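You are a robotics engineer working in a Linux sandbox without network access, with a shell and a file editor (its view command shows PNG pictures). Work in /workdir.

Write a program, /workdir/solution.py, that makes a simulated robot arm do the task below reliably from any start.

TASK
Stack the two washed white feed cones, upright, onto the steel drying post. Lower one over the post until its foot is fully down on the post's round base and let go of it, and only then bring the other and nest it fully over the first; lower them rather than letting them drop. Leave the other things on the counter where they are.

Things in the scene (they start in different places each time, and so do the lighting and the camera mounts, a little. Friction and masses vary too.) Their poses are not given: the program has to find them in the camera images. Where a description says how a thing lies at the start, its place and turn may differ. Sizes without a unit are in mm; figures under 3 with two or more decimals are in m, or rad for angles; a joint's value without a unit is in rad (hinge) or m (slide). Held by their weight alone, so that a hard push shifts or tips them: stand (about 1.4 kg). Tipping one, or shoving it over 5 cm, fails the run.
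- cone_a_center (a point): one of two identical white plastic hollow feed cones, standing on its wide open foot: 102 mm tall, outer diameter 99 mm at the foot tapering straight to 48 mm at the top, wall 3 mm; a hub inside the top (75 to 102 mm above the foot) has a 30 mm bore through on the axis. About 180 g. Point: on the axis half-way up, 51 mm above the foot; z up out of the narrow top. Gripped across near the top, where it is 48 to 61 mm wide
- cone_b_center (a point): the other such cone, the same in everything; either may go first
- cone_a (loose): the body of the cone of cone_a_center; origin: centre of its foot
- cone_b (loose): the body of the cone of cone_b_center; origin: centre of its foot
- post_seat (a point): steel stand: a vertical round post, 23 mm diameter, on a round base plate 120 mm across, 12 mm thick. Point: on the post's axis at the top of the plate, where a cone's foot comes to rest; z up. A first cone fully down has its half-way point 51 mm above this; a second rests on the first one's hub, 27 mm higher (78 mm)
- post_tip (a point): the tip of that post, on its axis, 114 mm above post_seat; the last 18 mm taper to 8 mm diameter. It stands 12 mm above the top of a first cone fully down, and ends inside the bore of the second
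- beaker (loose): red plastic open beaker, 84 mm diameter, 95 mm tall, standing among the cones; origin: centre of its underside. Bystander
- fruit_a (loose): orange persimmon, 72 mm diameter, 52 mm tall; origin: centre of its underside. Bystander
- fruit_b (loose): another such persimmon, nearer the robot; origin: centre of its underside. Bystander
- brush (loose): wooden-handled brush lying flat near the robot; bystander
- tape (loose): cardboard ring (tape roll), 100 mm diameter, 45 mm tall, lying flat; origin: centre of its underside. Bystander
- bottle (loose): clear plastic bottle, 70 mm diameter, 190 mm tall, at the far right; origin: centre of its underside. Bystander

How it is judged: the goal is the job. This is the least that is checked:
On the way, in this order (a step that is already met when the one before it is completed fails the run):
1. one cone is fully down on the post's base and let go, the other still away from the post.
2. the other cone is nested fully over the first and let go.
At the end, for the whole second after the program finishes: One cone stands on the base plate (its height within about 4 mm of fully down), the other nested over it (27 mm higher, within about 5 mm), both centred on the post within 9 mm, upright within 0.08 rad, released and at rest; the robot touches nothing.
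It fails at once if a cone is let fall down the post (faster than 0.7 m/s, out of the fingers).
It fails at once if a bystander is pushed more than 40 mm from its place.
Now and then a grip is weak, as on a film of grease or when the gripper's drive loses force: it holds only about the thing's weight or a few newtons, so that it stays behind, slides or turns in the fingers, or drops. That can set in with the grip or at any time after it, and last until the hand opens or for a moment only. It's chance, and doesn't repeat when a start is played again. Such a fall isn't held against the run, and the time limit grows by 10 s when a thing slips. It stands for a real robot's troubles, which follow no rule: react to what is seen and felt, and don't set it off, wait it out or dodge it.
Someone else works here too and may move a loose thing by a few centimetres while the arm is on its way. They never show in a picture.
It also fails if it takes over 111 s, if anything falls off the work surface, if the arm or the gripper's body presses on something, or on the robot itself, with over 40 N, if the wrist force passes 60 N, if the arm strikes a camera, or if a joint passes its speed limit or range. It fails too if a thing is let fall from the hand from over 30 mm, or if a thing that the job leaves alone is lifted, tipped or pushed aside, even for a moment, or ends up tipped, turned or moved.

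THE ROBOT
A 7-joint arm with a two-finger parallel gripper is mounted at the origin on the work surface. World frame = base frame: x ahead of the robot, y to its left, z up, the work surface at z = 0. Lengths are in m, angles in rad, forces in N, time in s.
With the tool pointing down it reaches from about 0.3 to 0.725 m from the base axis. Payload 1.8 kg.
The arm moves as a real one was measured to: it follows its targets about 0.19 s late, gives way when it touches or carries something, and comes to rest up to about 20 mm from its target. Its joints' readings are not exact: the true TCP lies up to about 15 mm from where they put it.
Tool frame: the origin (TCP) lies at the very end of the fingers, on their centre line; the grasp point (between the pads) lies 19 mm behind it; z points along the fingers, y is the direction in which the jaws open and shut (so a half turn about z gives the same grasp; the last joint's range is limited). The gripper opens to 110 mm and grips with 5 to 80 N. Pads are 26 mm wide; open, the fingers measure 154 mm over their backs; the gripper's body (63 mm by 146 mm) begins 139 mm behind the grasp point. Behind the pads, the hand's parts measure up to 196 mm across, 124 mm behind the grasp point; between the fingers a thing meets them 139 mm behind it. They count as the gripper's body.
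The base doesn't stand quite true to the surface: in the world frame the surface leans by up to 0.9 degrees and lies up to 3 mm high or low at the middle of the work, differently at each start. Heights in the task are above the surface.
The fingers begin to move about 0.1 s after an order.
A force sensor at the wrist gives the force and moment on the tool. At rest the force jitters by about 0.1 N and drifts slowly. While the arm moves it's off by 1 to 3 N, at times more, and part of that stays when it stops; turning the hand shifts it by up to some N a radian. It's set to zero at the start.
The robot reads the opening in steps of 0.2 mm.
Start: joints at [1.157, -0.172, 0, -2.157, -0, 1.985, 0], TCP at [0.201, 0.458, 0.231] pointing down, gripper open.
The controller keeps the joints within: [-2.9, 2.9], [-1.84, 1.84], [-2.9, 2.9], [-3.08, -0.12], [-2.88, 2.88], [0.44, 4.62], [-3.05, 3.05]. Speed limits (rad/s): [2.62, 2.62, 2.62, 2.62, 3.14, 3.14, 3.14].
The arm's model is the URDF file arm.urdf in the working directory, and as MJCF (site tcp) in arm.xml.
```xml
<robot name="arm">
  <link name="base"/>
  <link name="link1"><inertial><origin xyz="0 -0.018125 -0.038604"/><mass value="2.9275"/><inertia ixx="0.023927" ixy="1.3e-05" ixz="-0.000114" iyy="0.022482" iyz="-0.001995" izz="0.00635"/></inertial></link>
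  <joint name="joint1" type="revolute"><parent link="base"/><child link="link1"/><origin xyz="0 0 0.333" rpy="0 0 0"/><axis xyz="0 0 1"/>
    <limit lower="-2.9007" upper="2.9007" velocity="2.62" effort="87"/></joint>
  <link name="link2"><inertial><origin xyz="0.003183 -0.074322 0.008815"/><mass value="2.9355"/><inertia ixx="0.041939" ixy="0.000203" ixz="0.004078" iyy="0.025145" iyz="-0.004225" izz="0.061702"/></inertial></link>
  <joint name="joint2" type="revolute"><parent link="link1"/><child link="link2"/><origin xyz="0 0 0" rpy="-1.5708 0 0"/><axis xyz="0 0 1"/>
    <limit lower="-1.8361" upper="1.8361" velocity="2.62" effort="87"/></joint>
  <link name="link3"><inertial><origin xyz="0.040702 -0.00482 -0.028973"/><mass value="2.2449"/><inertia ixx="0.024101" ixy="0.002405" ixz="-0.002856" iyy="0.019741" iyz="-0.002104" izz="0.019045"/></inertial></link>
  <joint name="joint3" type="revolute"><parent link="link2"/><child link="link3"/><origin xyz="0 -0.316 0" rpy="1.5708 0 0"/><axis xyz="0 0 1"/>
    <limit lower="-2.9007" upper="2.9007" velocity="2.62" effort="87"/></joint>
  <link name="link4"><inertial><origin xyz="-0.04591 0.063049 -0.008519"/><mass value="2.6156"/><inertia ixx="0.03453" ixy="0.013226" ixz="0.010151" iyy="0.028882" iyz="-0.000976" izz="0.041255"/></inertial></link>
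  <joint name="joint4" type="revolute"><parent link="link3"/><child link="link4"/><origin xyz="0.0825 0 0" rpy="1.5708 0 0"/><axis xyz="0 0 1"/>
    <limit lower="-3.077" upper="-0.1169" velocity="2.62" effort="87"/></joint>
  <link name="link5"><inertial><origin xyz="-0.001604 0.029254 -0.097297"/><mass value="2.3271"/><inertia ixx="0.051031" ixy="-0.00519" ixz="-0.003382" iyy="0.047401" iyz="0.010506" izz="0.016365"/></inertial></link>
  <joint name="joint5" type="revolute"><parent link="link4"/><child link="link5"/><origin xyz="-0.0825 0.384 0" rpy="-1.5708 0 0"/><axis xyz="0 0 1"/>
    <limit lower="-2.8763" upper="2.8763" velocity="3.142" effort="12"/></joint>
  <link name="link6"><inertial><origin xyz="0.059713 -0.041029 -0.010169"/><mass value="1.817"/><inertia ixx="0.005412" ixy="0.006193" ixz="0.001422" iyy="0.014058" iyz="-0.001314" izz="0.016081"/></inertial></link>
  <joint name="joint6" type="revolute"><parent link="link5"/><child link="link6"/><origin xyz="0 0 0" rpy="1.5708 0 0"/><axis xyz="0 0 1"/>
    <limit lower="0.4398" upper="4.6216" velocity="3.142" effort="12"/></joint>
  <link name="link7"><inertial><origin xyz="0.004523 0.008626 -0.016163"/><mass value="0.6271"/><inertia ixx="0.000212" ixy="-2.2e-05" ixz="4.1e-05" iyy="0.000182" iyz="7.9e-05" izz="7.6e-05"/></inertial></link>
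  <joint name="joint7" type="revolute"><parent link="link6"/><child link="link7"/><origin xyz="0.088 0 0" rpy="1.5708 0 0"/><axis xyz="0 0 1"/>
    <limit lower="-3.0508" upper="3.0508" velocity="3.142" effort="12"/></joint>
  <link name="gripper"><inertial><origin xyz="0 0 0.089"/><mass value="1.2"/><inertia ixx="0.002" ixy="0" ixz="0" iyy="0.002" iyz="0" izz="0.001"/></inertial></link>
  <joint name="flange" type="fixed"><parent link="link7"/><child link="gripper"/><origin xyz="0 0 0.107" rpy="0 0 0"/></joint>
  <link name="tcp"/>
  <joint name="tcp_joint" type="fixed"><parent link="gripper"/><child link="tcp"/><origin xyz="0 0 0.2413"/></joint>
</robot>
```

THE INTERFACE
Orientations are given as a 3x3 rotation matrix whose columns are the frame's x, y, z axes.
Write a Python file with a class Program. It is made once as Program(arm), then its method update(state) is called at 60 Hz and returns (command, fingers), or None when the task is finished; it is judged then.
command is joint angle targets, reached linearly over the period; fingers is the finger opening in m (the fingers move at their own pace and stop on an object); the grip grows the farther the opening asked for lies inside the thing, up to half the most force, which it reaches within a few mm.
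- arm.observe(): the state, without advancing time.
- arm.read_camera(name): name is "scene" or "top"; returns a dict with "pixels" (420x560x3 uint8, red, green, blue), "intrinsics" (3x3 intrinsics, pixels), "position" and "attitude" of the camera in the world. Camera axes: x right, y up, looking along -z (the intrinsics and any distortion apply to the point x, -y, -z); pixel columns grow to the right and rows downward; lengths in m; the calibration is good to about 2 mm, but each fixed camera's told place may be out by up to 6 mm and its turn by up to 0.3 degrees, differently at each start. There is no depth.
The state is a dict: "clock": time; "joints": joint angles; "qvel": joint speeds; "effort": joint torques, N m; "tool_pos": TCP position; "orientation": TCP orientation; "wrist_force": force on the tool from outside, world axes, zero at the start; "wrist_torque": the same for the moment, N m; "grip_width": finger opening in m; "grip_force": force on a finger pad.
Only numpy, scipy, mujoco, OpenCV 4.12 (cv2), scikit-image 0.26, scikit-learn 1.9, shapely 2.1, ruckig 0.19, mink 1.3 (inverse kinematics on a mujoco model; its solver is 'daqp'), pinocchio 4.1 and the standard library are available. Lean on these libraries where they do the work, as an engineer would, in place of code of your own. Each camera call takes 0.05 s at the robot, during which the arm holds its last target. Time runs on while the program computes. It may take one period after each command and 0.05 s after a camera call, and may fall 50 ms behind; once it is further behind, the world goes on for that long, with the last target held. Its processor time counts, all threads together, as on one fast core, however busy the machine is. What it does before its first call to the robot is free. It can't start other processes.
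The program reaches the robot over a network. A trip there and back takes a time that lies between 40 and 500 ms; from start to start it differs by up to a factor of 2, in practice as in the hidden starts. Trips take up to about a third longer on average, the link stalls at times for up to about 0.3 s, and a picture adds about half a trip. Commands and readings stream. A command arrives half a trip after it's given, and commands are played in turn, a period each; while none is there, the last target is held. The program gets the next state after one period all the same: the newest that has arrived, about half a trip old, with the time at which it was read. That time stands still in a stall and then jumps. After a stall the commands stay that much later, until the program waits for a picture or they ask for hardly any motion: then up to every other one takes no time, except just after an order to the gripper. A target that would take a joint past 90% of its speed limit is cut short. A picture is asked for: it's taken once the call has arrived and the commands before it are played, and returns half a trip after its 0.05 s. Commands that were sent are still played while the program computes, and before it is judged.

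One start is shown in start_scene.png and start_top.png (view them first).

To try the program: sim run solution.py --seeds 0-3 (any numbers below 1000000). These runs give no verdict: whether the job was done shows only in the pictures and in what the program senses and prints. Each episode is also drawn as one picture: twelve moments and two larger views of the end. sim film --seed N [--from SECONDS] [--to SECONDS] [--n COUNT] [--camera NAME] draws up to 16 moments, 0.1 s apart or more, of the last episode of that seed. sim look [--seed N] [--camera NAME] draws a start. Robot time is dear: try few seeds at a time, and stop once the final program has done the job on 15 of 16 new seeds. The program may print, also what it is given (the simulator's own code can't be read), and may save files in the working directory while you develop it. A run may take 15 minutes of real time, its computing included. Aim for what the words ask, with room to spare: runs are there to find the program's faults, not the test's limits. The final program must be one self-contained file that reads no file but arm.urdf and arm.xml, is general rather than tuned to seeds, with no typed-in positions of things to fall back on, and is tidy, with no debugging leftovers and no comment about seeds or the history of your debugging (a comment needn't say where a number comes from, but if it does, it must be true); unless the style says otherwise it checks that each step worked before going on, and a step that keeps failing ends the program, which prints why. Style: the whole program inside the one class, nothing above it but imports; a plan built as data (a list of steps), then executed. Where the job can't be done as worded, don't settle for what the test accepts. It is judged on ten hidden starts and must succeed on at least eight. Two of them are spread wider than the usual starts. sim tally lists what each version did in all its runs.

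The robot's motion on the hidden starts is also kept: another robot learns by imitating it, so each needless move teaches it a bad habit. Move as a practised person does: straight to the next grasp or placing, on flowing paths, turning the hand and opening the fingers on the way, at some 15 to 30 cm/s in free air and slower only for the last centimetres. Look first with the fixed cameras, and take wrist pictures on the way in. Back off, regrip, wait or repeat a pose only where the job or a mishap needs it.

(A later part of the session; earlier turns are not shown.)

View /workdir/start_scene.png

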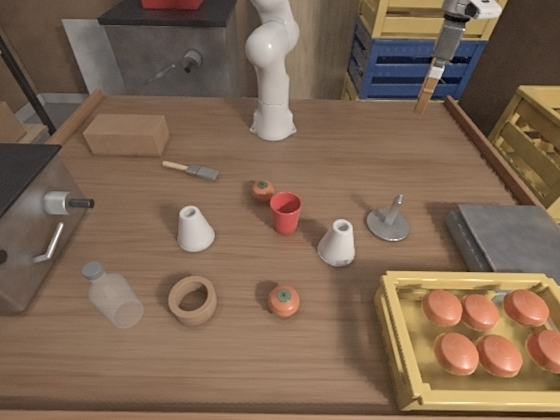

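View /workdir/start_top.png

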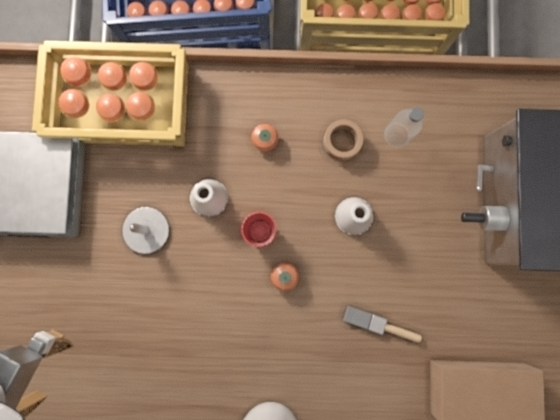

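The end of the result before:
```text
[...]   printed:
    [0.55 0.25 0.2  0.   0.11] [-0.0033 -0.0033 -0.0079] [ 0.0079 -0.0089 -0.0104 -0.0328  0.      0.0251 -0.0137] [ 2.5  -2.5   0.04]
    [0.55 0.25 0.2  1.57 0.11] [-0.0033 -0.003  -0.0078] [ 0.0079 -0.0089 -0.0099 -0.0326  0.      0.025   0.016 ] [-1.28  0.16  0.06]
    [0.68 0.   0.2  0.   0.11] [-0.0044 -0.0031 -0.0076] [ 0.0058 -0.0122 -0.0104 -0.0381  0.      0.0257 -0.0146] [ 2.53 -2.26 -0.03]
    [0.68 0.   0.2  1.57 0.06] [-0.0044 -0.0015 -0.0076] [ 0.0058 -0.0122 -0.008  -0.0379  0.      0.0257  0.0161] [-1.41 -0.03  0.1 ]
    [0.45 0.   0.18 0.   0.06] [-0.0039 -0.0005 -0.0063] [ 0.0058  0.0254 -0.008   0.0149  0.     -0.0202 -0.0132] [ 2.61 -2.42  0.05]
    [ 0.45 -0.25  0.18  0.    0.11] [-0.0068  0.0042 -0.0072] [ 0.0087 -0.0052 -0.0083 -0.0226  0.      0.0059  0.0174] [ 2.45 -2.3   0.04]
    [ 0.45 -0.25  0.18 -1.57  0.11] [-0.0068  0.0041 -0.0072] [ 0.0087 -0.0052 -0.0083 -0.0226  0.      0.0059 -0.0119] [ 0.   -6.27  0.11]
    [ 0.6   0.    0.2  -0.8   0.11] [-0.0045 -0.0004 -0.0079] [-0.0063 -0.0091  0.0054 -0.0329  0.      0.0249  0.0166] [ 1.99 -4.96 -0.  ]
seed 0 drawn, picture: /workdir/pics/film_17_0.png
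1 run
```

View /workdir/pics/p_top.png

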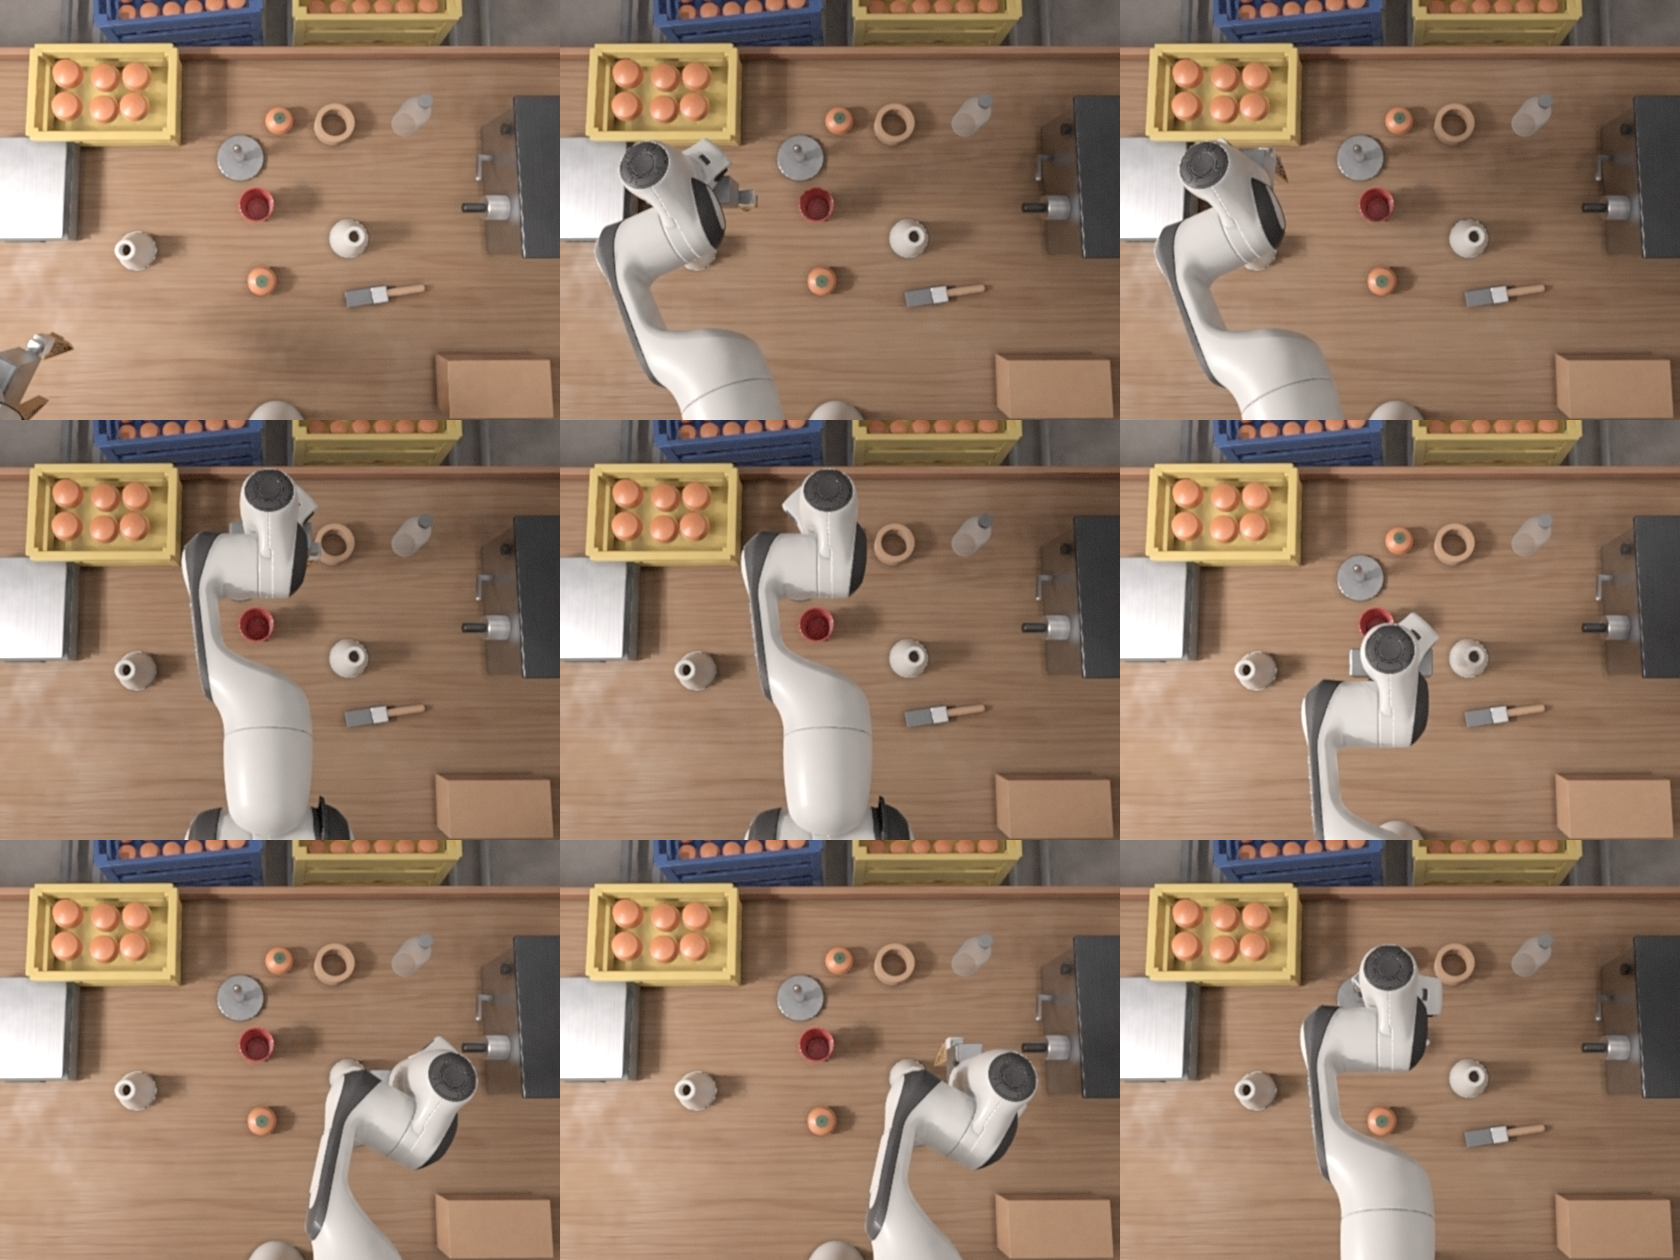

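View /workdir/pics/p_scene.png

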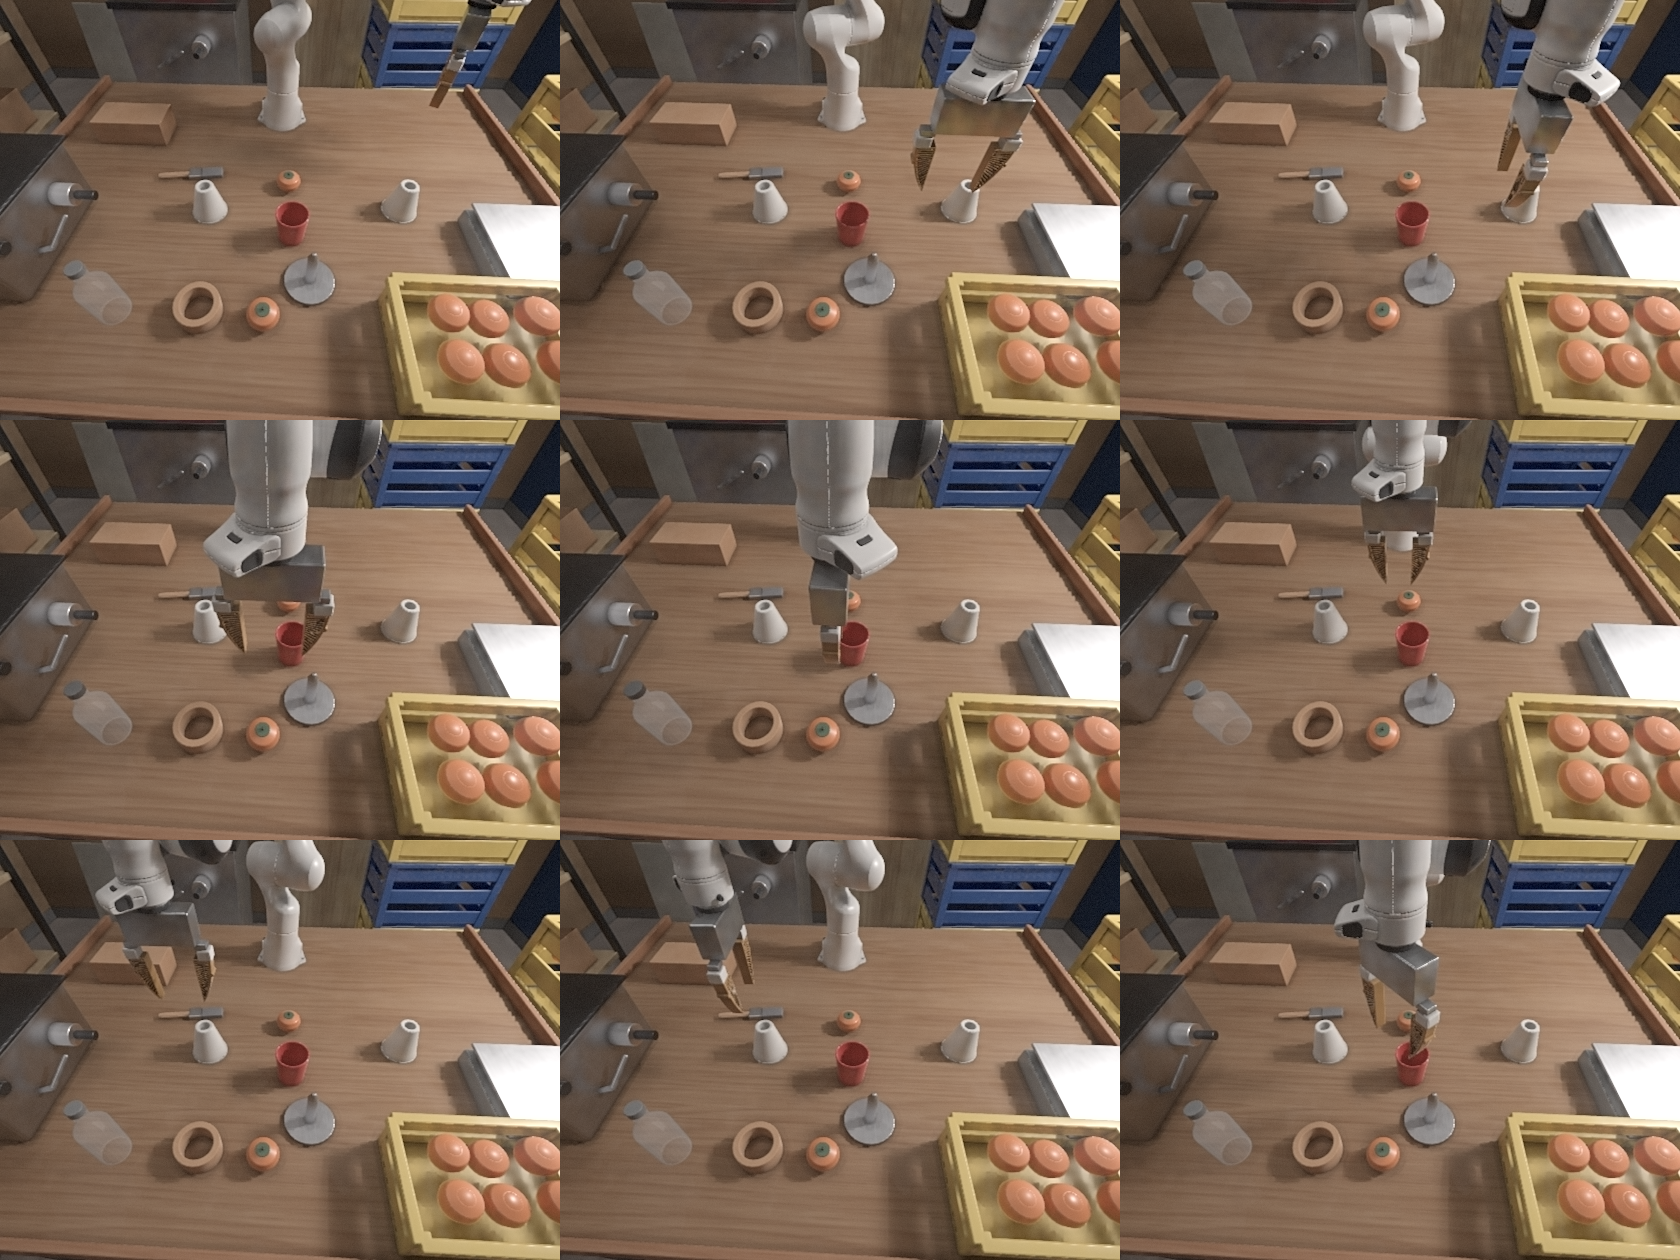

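```bash
cd /workdir; cat > dev/zoom.py <<'E'
import pickle,cv2,numpy as np
log,pics=pickle.load(open('data/probe.pkl','rb'))
def proj(c,P):
    p=(np.atleast_2d(P)-c['position'])@c['attitude']*[1,-1,-1]; u=p@c['intrinsics'].T; return u[:,:2]/u[:,2:]
T=[]
for st,a,c in pics[1:]+pics[:1]:
    p,R=st['tool_pos'],st['orientation'];w=st['grip_width']/2
    u=proj(c,p-R[:,2]*.08)[0].round().astype(int); x0,y0=u-80; S=4
    im=cv2.warpAffine(c['pixels'][:,:,::-1],np.array([[S,0,-x0*S],[0,S,-y0*S]],float),(640,640),flags=cv2.INTER_CUBIC)
    pts=[[sx*.013,sy*w,0] for sx in(-1,1) for sy in(-1,1)]+[[sx*.0315,sy*.073,-.158] for sx in(-1,1) for sy in(-1,1)]
    for v in proj(c,p+np.array(pts)@R.T): cv2.circle(im,tuple(((v-[x0,y0])*S).round().astype(int)),2,(0,255,0),-1)
    T.append(im)
cv2.imwrite('pics/z.png',np.vstack([np.hstack(T[i:i+3]) for i in range(0,9,3)]))
np.set_printoptions(linewidth=200,suppress=True)
for i in list(range(0,330,8))+list(range(520,760,8)):
    st,(q,f)=log[i]; print(i,round(st['clock'],3),(st['joints']-q).round(3),st['qvel'][[0,1,3,5]].round(2),st['tool_pos'].round(4),st['wrist_force'].round(1),st['grip_width'])
E
python dev/zoom.py
```

View /workdir/pics/z.png

```text
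0 0.0 [-0.     0.004 -0.    -0.006  0.    -0.001 -0.   ] [-0. -0. -0.  0.] [0.1999 0.4551 0.2265] [0. 0. 0.] 0.110378
8 1.2 [ 0.001  0.004 -0.    -0.005  0.    -0.001 -0.001] [-0. -0.  0. -0.] [0.1999 0.4551 0.2265] [ 0.1  0.  -0.1] 0.110378
16 1.333 [ 0.009  0.005 -0.    -0.003  0.    -0.002 -0.004] [-0.  0. -0.  0.] [0.1999 0.4551 0.2265] [-0.  0. -0.] 0.110378
24 1.467 [ 0.027  0.007 -0.     0.001  0.    -0.004 -0.012] [-0.  0.  0. -0.] [0.1999 0.4551 0.2265] [0. 0. 0.] 0.110378
32 1.617 [ 0.058  0.01  -0.     0.007  0.    -0.007 -0.025] [-0.  0. -0. -0.] [0.1999 0.4551 0.2265] [-0.  -0.1 -0. ] 0.110137
40 1.767 [ 0.102  0.012 -0.     0.014  0.    -0.011 -0.043] [-0.  0. -0. -0.] [0.1999 0.4551 0.2265] [-0.1  0.1 -0.1] 0.10989600000000001
48 1.883 [ 0.157  0.01  -0.001  0.017  0.    -0.017 -0.067] [-0.02  0.   -0.    0.  ] [0.2006 0.4548 0.2265] [-0.2  0.2 -0.2] 0.10989600000000001
56 2.017 [ 0.215  0.002 -0.001  0.014  0.    -0.023 -0.094] [-0.11 -0.   -0.01  0.  ] [0.2045 0.4528 0.2262] [-0.7  0.4  0.1] 0.10989600000000001
64 2.133 [ 0.27  -0.015 -0.002  0.001  0.    -0.029 -0.12 ] [-0.19  0.   -0.02  0.  ] [0.2123 0.4484 0.2254] [-0.9  0.6  0.3] 0.10989600000000001
72 2.267 [ 0.314 -0.042 -0.003 -0.024  0.    -0.034 -0.145] [-0.29  0.   -0.03  0.  ] [0.2265 0.4398 0.2239] [-0.6  0.9  0.5] 0.10989600000000001
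80 2.425 [ 0.333 -0.078 -0.005 -0.061  0.    -0.037 -0.167] [-0.39  0.   -0.03  0.  ] [0.25   0.4247 0.2219] [ 0.1  0.5 -0.9] 0.10989600000000001
88 2.517 [ 0.364 -0.121 -0.006 -0.104  0.    -0.038 -0.194] [-0.45 -0.   -0.02  0.  ] [0.266  0.4138 0.2209] [-0.6 -0.1 -0.5] 0.10989600000000001
96 2.667 [ 0.351 -0.164 -0.007 -0.153  0.    -0.032 -0.208] [-0.53  0.04 -0.    0.06] [0.2964 0.3934 0.2193] [ 0.6  0.2 -0.2] 0.10989600000000001
104 2.792 [ 0.333 -0.201 -0.008 -0.203  0.    -0.018 -0.22 ] [-0.57  0.09  0.    0.1 ] [0.3249 0.3739 0.2162] [ 1.6  0.1 -0.9] 0.10989600000000001
112 2.967 [ 0.273 -0.217 -0.01  -0.238  0.     0.003 -0.211] [-0.56  0.2   0.15  0.06] [0.3663 0.3443 0.2103] [ 2.  -0.4  0.6] 0.10989600000000001
120 3.1 [ 0.23  -0.218 -0.01  -0.25   0.     0.015 -0.2  ] [-0.52  0.28  0.26  0.03] [0.3985 0.3232 0.2072] [2.8 0.1 0.5] 0.10989600000000001
128 3.208 [ 0.195 -0.21  -0.01  -0.247  0.     0.022 -0.186] [-0.48  0.32  0.32  0.01] [0.4242 0.3071 0.2051] [ 1.7 -2.2  0.1] 0.10989600000000001
136 3.358 [ 0.14  -0.173 -0.01  -0.213  0.     0.025 -0.151] [-0.4   0.34  0.35  0.  ] [0.4574 0.2872 0.2021] [ 2.4 -2.9 -0.5] 0.10989600000000001
144 3.483 [ 0.099 -0.137 -0.01  -0.175  0.     0.026 -0.119] [-0.32  0.33  0.35  0.  ] [0.4822 0.2732 0.1994] [ 2.8 -1.1 -0.5] 0.10989600000000001
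152 3.617 [ 0.062 -0.095 -0.01  -0.131  0.     0.026 -0.085] [-0.24  0.29  0.32  0.  ] [0.5048 0.2614 0.1967] [ 2.4 -2.6 -1.1] 0.10989600000000001
160 3.742 [ 0.036 -0.062 -0.01  -0.095  0.     0.026 -0.059] [-0.17  0.23  0.26 -0.  ] [0.5216 0.2535 0.1945] [ 2.7 -2.9 -0.2] 0.10989600000000001
168 3.9 [ 0.017 -0.032 -0.01  -0.062  0.     0.026 -0.035] [-0.08  0.15  0.17 -0.  ] [0.5363 0.2477 0.1925] [ 3.1 -2.9 -0.8] 0.10989600000000001
176 4.033 [ 0.009 -0.017 -0.01  -0.045  0.     0.026 -0.023] [-0.03  0.08  0.09  0.  ] [0.5431 0.246  0.1916] [ 2.5 -2.3  0.2] 0.10989600000000001
184 4.158 [ 0.008 -0.011 -0.01  -0.037  0.     0.026 -0.018] [0.   0.03 0.03 0.  ] [0.5458 0.2462 0.1914] [ 2.7 -2.9 -0.2] 0.10989600000000001
192 4.292 [ 0.008 -0.009 -0.01  -0.034  0.     0.026 -0.015] [-0.    0.    0.01 -0.  ] [0.5466 0.2466 0.1917] [ 2.5 -2.2 -0.1] 0.10989600000000001
200 4.4 [ 0.008 -0.009 -0.01  -0.033  0.     0.025 -0.014] [-0.    0.    0.01 -0.  ] [0.5467 0.2466 0.1919] [ 2.3 -2.4 -0.1] 0.10989600000000001
208 5.842 [ 0.008 -0.009 -0.01  -0.033  0.     0.025 -0.001] [-0. -0.  0.  0.] [0.5467 0.2467 0.1921] [ 2.6 -2.5 -0.1] 0.10989600000000001
216 5.975 [ 0.008 -0.009 -0.01  -0.033  0.     0.025  0.088] [-0. -0. -0.  0.] [0.5467 0.2466 0.1921] [ 2.4 -2.5 -0.1] 0.10989600000000001
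224 6.092 [ 0.008 -0.009 -0.01  -0.033  0.     0.025  0.284] [-0.  0.  0.  0.] [0.5467 0.2467 0.1921] [ 2.5 -2.5 -0.1] 0.10989600000000001
232 6.242 [ 0.008 -0.009 -0.01  -0.033  0.     0.025  0.569] [-0. -0.  0.  0.] [0.5467 0.2467 0.1921] [ 2.4 -2.3 -0.2] 0.10989600000000001
240 6.342 [ 0.008 -0.009 -0.01  -0.033  0.     0.025  0.893] [-0.  0. -0. -0.] [0.5467 0.2466 0.1921] [ 2.5 -2.5 -0.2] 0.10989600000000001
248 6.492 [ 0.008 -0.009 -0.01  -0.033  0.     0.025  1.176] [-0. -0.  0.  0.] [0.5467 0.2467 0.1921] [ 2.  -2.4 -0.5] 0.10989600000000001
256 6.633 [ 0.008 -0.009 -0.01  -0.033  0.     0.025  1.283] [ 0.  0.  0. -0.] [0.5466 0.2469 0.1921] [ 2.1 -2.1 -0.1] 0.10989600000000001
264 6.775 [ 0.008 -0.009 -0.01  -0.033  0.     0.025  1.174] [ 0. -0. -0.  0.] [0.5466 0.247  0.1921] [ 1.7 -1.7 -0.1] 0.10989600000000001
272 6.892 [ 0.008 -0.009 -0.01  -0.033  0.     0.025  0.967] [-0.  0. -0.  0.] [0.5466 0.247  0.1921] [ 1.6 -1.2  1.2] 0.10989600000000001
280 7.033 [ 0.008 -0.009 -0.01  -0.033  0.     0.025  0.684] [-0.  0.  0. -0.] [0.5466 0.247  0.1921] [ 1.4 -1.   0.4] 0.10989600000000001
288 7.175 [ 0.008 -0.009 -0.01  -0.033  0.     0.025  0.401] [0. 0. 0. 0.] [0.5466 0.247  0.1922] [-0.6  0.6  0.5] 0.10989600000000001
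296 7.3 [ 0.008 -0.009 -0.01  -0.033  0.     0.025  0.188] [ 0. -0. -0.  0.] [0.5466 0.247  0.1922] [-0.9  0.  -0.2] 0.10989600000000001
304 7.442 [ 0.008 -0.009 -0.01  -0.033  0.     0.025  0.07 ] [-0.  0.  0. -0.] [0.5466 0.247  0.1922] [-1.5  0.6 -0.2] 0.10989600000000001
312 7.567 [ 0.008 -0.009 -0.01  -0.033  0.     0.025  0.035] [-0. -0. -0. -0.] [0.5466 0.247  0.1922] [-1.2  0.3 -0. ] 0.10989600000000001
320 7.658 [ 0.008 -0.009 -0.01  -0.033  0.     0.025  0.024] [-0. -0. -0.  0.] [0.5466 0.247  0.1922] [-1.4  0.1  0.1] 0.10989600000000001
328 9.092 [ 0.008 -0.009 -0.01  -0.033  0.     0.025  0.015] [ 0. -0. -0. -0.] [0.5467 0.247  0.1922] [-1.4  0.2  0.1] 0.10989600000000001
520 13.617 [ 0.006 -0.012 -0.01  -0.038  0.     0.026  1.002] [-0. -0.  0.  0.] [ 0.6756 -0.0026  0.1924] [ 2.3 -2.3 -0.5] 0.108932
528 13.75 [ 0.006 -0.012 -0.009 -0.038  0.     0.026  1.217] [ 0. -0. -0. -0.] [ 0.6756 -0.0018  0.1924] [ 2.3 -1.9  0.2] 0.10604
536 13.883 [ 0.006 -0.012 -0.008 -0.038  0.     0.026  1.244] [-0.  0. -0.  0.] [ 0.6756 -0.0015  0.1924] [ 1.4 -2.4 -0.2] 0.099774
544 13.983 [ 0.006 -0.012 -0.008 -0.038  0.     0.026  1.141] [ 0.  0. -0. -0.] [ 0.6756 -0.0015  0.1924] [ 1.3 -1.3  1.5] 0.093026
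552 14.15 [ 0.006 -0.012 -0.008 -0.038  0.     0.026  0.817] [ 0.  0. -0.  0.] [ 0.6756 -0.0015  0.1924] [ 1.   0.7 -0.1] 0.080253
560 14.258 [ 0.006 -0.012 -0.008 -0.038  0.     0.026  0.6  ] [ 0. -0.  0. -0.] [ 0.6756 -0.0015  0.1924] [ 0.6 -0.6 -0.7] 0.072541
568 14.417 [ 0.006 -0.012 -0.008 -0.038  0.     0.026  0.288] [ 0. -0. -0.  0.] [ 0.6756 -0.0015  0.1924] [-0.2 -0.  -0.2] 0.064347
576 14.542 [ 0.006 -0.012 -0.008 -0.038  0.     0.026  0.126] [-0. -0. -0. -0.] [ 0.6756 -0.0015  0.1924] [-1.  -0.1  0. ] 0.060973
584 14.675 [ 0.006 -0.012 -0.008 -0.038  0.     0.026  0.051] [ 0. -0. -0. -0.] [ 0.6756 -0.0015  0.1924] [-1.2  0.2  0. ] 0.060009
592 14.792 [ 0.006 -0.012 -0.008 -0.038  0.     0.026  0.029] [ 0.  0. -0.  0.] [ 0.6756 -0.0015  0.1924] [-1.3  0.   0.3] 0.060009
600 14.942 [ 0.006 -0.012 -0.008 -0.038  0.     0.026  0.02 ] [ 0.  0. -0. -0.] [ 0.6756 -0.0015  0.1924] [-1.4 -0.2  0.1] 0.060009
608 16.375 [ 0.006 -0.007 -0.008 -0.029  0.     0.022  0.005] [-0.  0. -0. -0.] [ 0.6756 -0.0015  0.1924] [-1.5 -0.1  0.1] 0.060009
616 16.492 [ 0.006  0.026 -0.008  0.022  0.     0.004 -0.059] [ 0.  0. -0.  0.] [ 0.6756 -0.0015  0.1924] [-1.4 -0.1  0.2] 0.060009
624 16.642 [ 0.006  0.094 -0.008  0.126  0.    -0.032 -0.198] [ 0. -0. -0.  0.] [ 0.6757 -0.0015  0.1924] [-1.5  0.   0.2] 0.060009
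632 16.767 [ 0.006  0.19  -0.008  0.269  0.    -0.079 -0.408] [0. 0. 0. 0.] [ 0.6756 -0.0015  0.1924] [-1.5 -0.1  0.1] 0.060009
640 16.9 [ 0.006  0.302 -0.008  0.427  0.    -0.126 -0.667] [ 0.  0. -0. -0.] [ 0.6756 -0.0015  0.1924] [-1.4  0.1  0.2] 0.060009
648 17.033 [ 0.006  0.416 -0.008  0.579  0.    -0.163 -0.923] [-0.   -0.   -0.02  0.  ] [ 0.6754 -0.0015  0.1922] [-1.1 -0.   1.3] 0.060009
656 17.167 [ 0.006  0.51  -0.008  0.686  0.    -0.188 -1.09 ] [-0.   -0.19 -0.35  0.03] [ 0.6681 -0.0015  0.189 ] [0.  0.6 1. ] 0.060009
664 17.3 [ 0.006  0.547 -0.008  0.708  0.    -0.183 -1.13 ] [ 0.   -0.47 -0.75  0.22] [ 0.6504 -0.0015  0.185 ] [-0.6  0.6 -0.2] 0.060009
672 17.442 [ 0.006  0.513 -0.008  0.637  0.    -0.153 -1.019] [ 0.   -0.72 -1.03  0.27] [ 0.6211 -0.0015  0.183 ] [ 1.1 -0.5 -2. ] 0.060009
680 17.558 [ 0.006  0.442 -0.008  0.531  0.    -0.124 -0.845] [-0.   -0.84 -1.13  0.25] [ 0.5893 -0.0014  0.1825] [ 1.   1.5 -2.3] 0.060009
688 17.708 [ 0.006  0.315 -0.008  0.365  0.    -0.09  -0.562] [ 0.   -0.86 -1.09  0.2 ] [ 0.5436 -0.0012  0.1816] [-0.4 -0.9 -0.2] 0.060009
696 17.842 [ 0.006  0.207 -0.008  0.23   0.    -0.067 -0.337] [ 0.   -0.75 -0.91  0.14] [ 0.5051 -0.001   0.1798] [ 2.1 -1.   0.3] 0.060009
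704 17.95 [ 0.006  0.134 -0.008  0.143  0.    -0.052 -0.197] [-0.   -0.6  -0.7   0.11] [ 0.4795 -0.0008  0.178 ] [1.  0.1 1. ] 0.060009
712 18.058 [ 0.006  0.079 -0.008  0.08   0.    -0.042 -0.101] [ 0.   -0.41 -0.47  0.09] [ 0.4614 -0.0007  0.1764] [ 0.9 -2.  -0.2] 0.060009
720 18.233 [ 0.006  0.034 -0.008  0.028  0.    -0.029 -0.034] [-0.   -0.13 -0.15  0.05] [ 0.4479 -0.0006  0.175 ] [ 1.5 -3.  -0.4] 0.060009
728 18.367 [ 0.006  0.026 -0.008  0.017  0.    -0.024 -0.02 ] [ 0.   -0.01 -0.03  0.03] [ 0.4459 -0.0005  0.1743] [ 2.4 -2.6  0.3] 0.060009
736 18.467 [ 0.006  0.025 -0.008  0.015  0.    -0.022 -0.016] [-0.    0.   -0.01  0.02] [ 0.4459 -0.0005  0.1738] [ 2.8 -2.5 -0.2] 0.060009
744 19.908 [ 0.009  0.025 -0.008  0.015  0.    -0.02  -0.01 ] [-0. -0. -0. -0.] [ 0.4461 -0.0005  0.1737] [ 2.7 -2.4  0. ] 0.060009
752 20.033 [ 0.027  0.025 -0.008  0.015  0.    -0.02   0.008] [-0.  0.  0.  0.] [ 0.4461 -0.0005  0.1737] [ 2.7 -2.4  0. ] 0.060009
```

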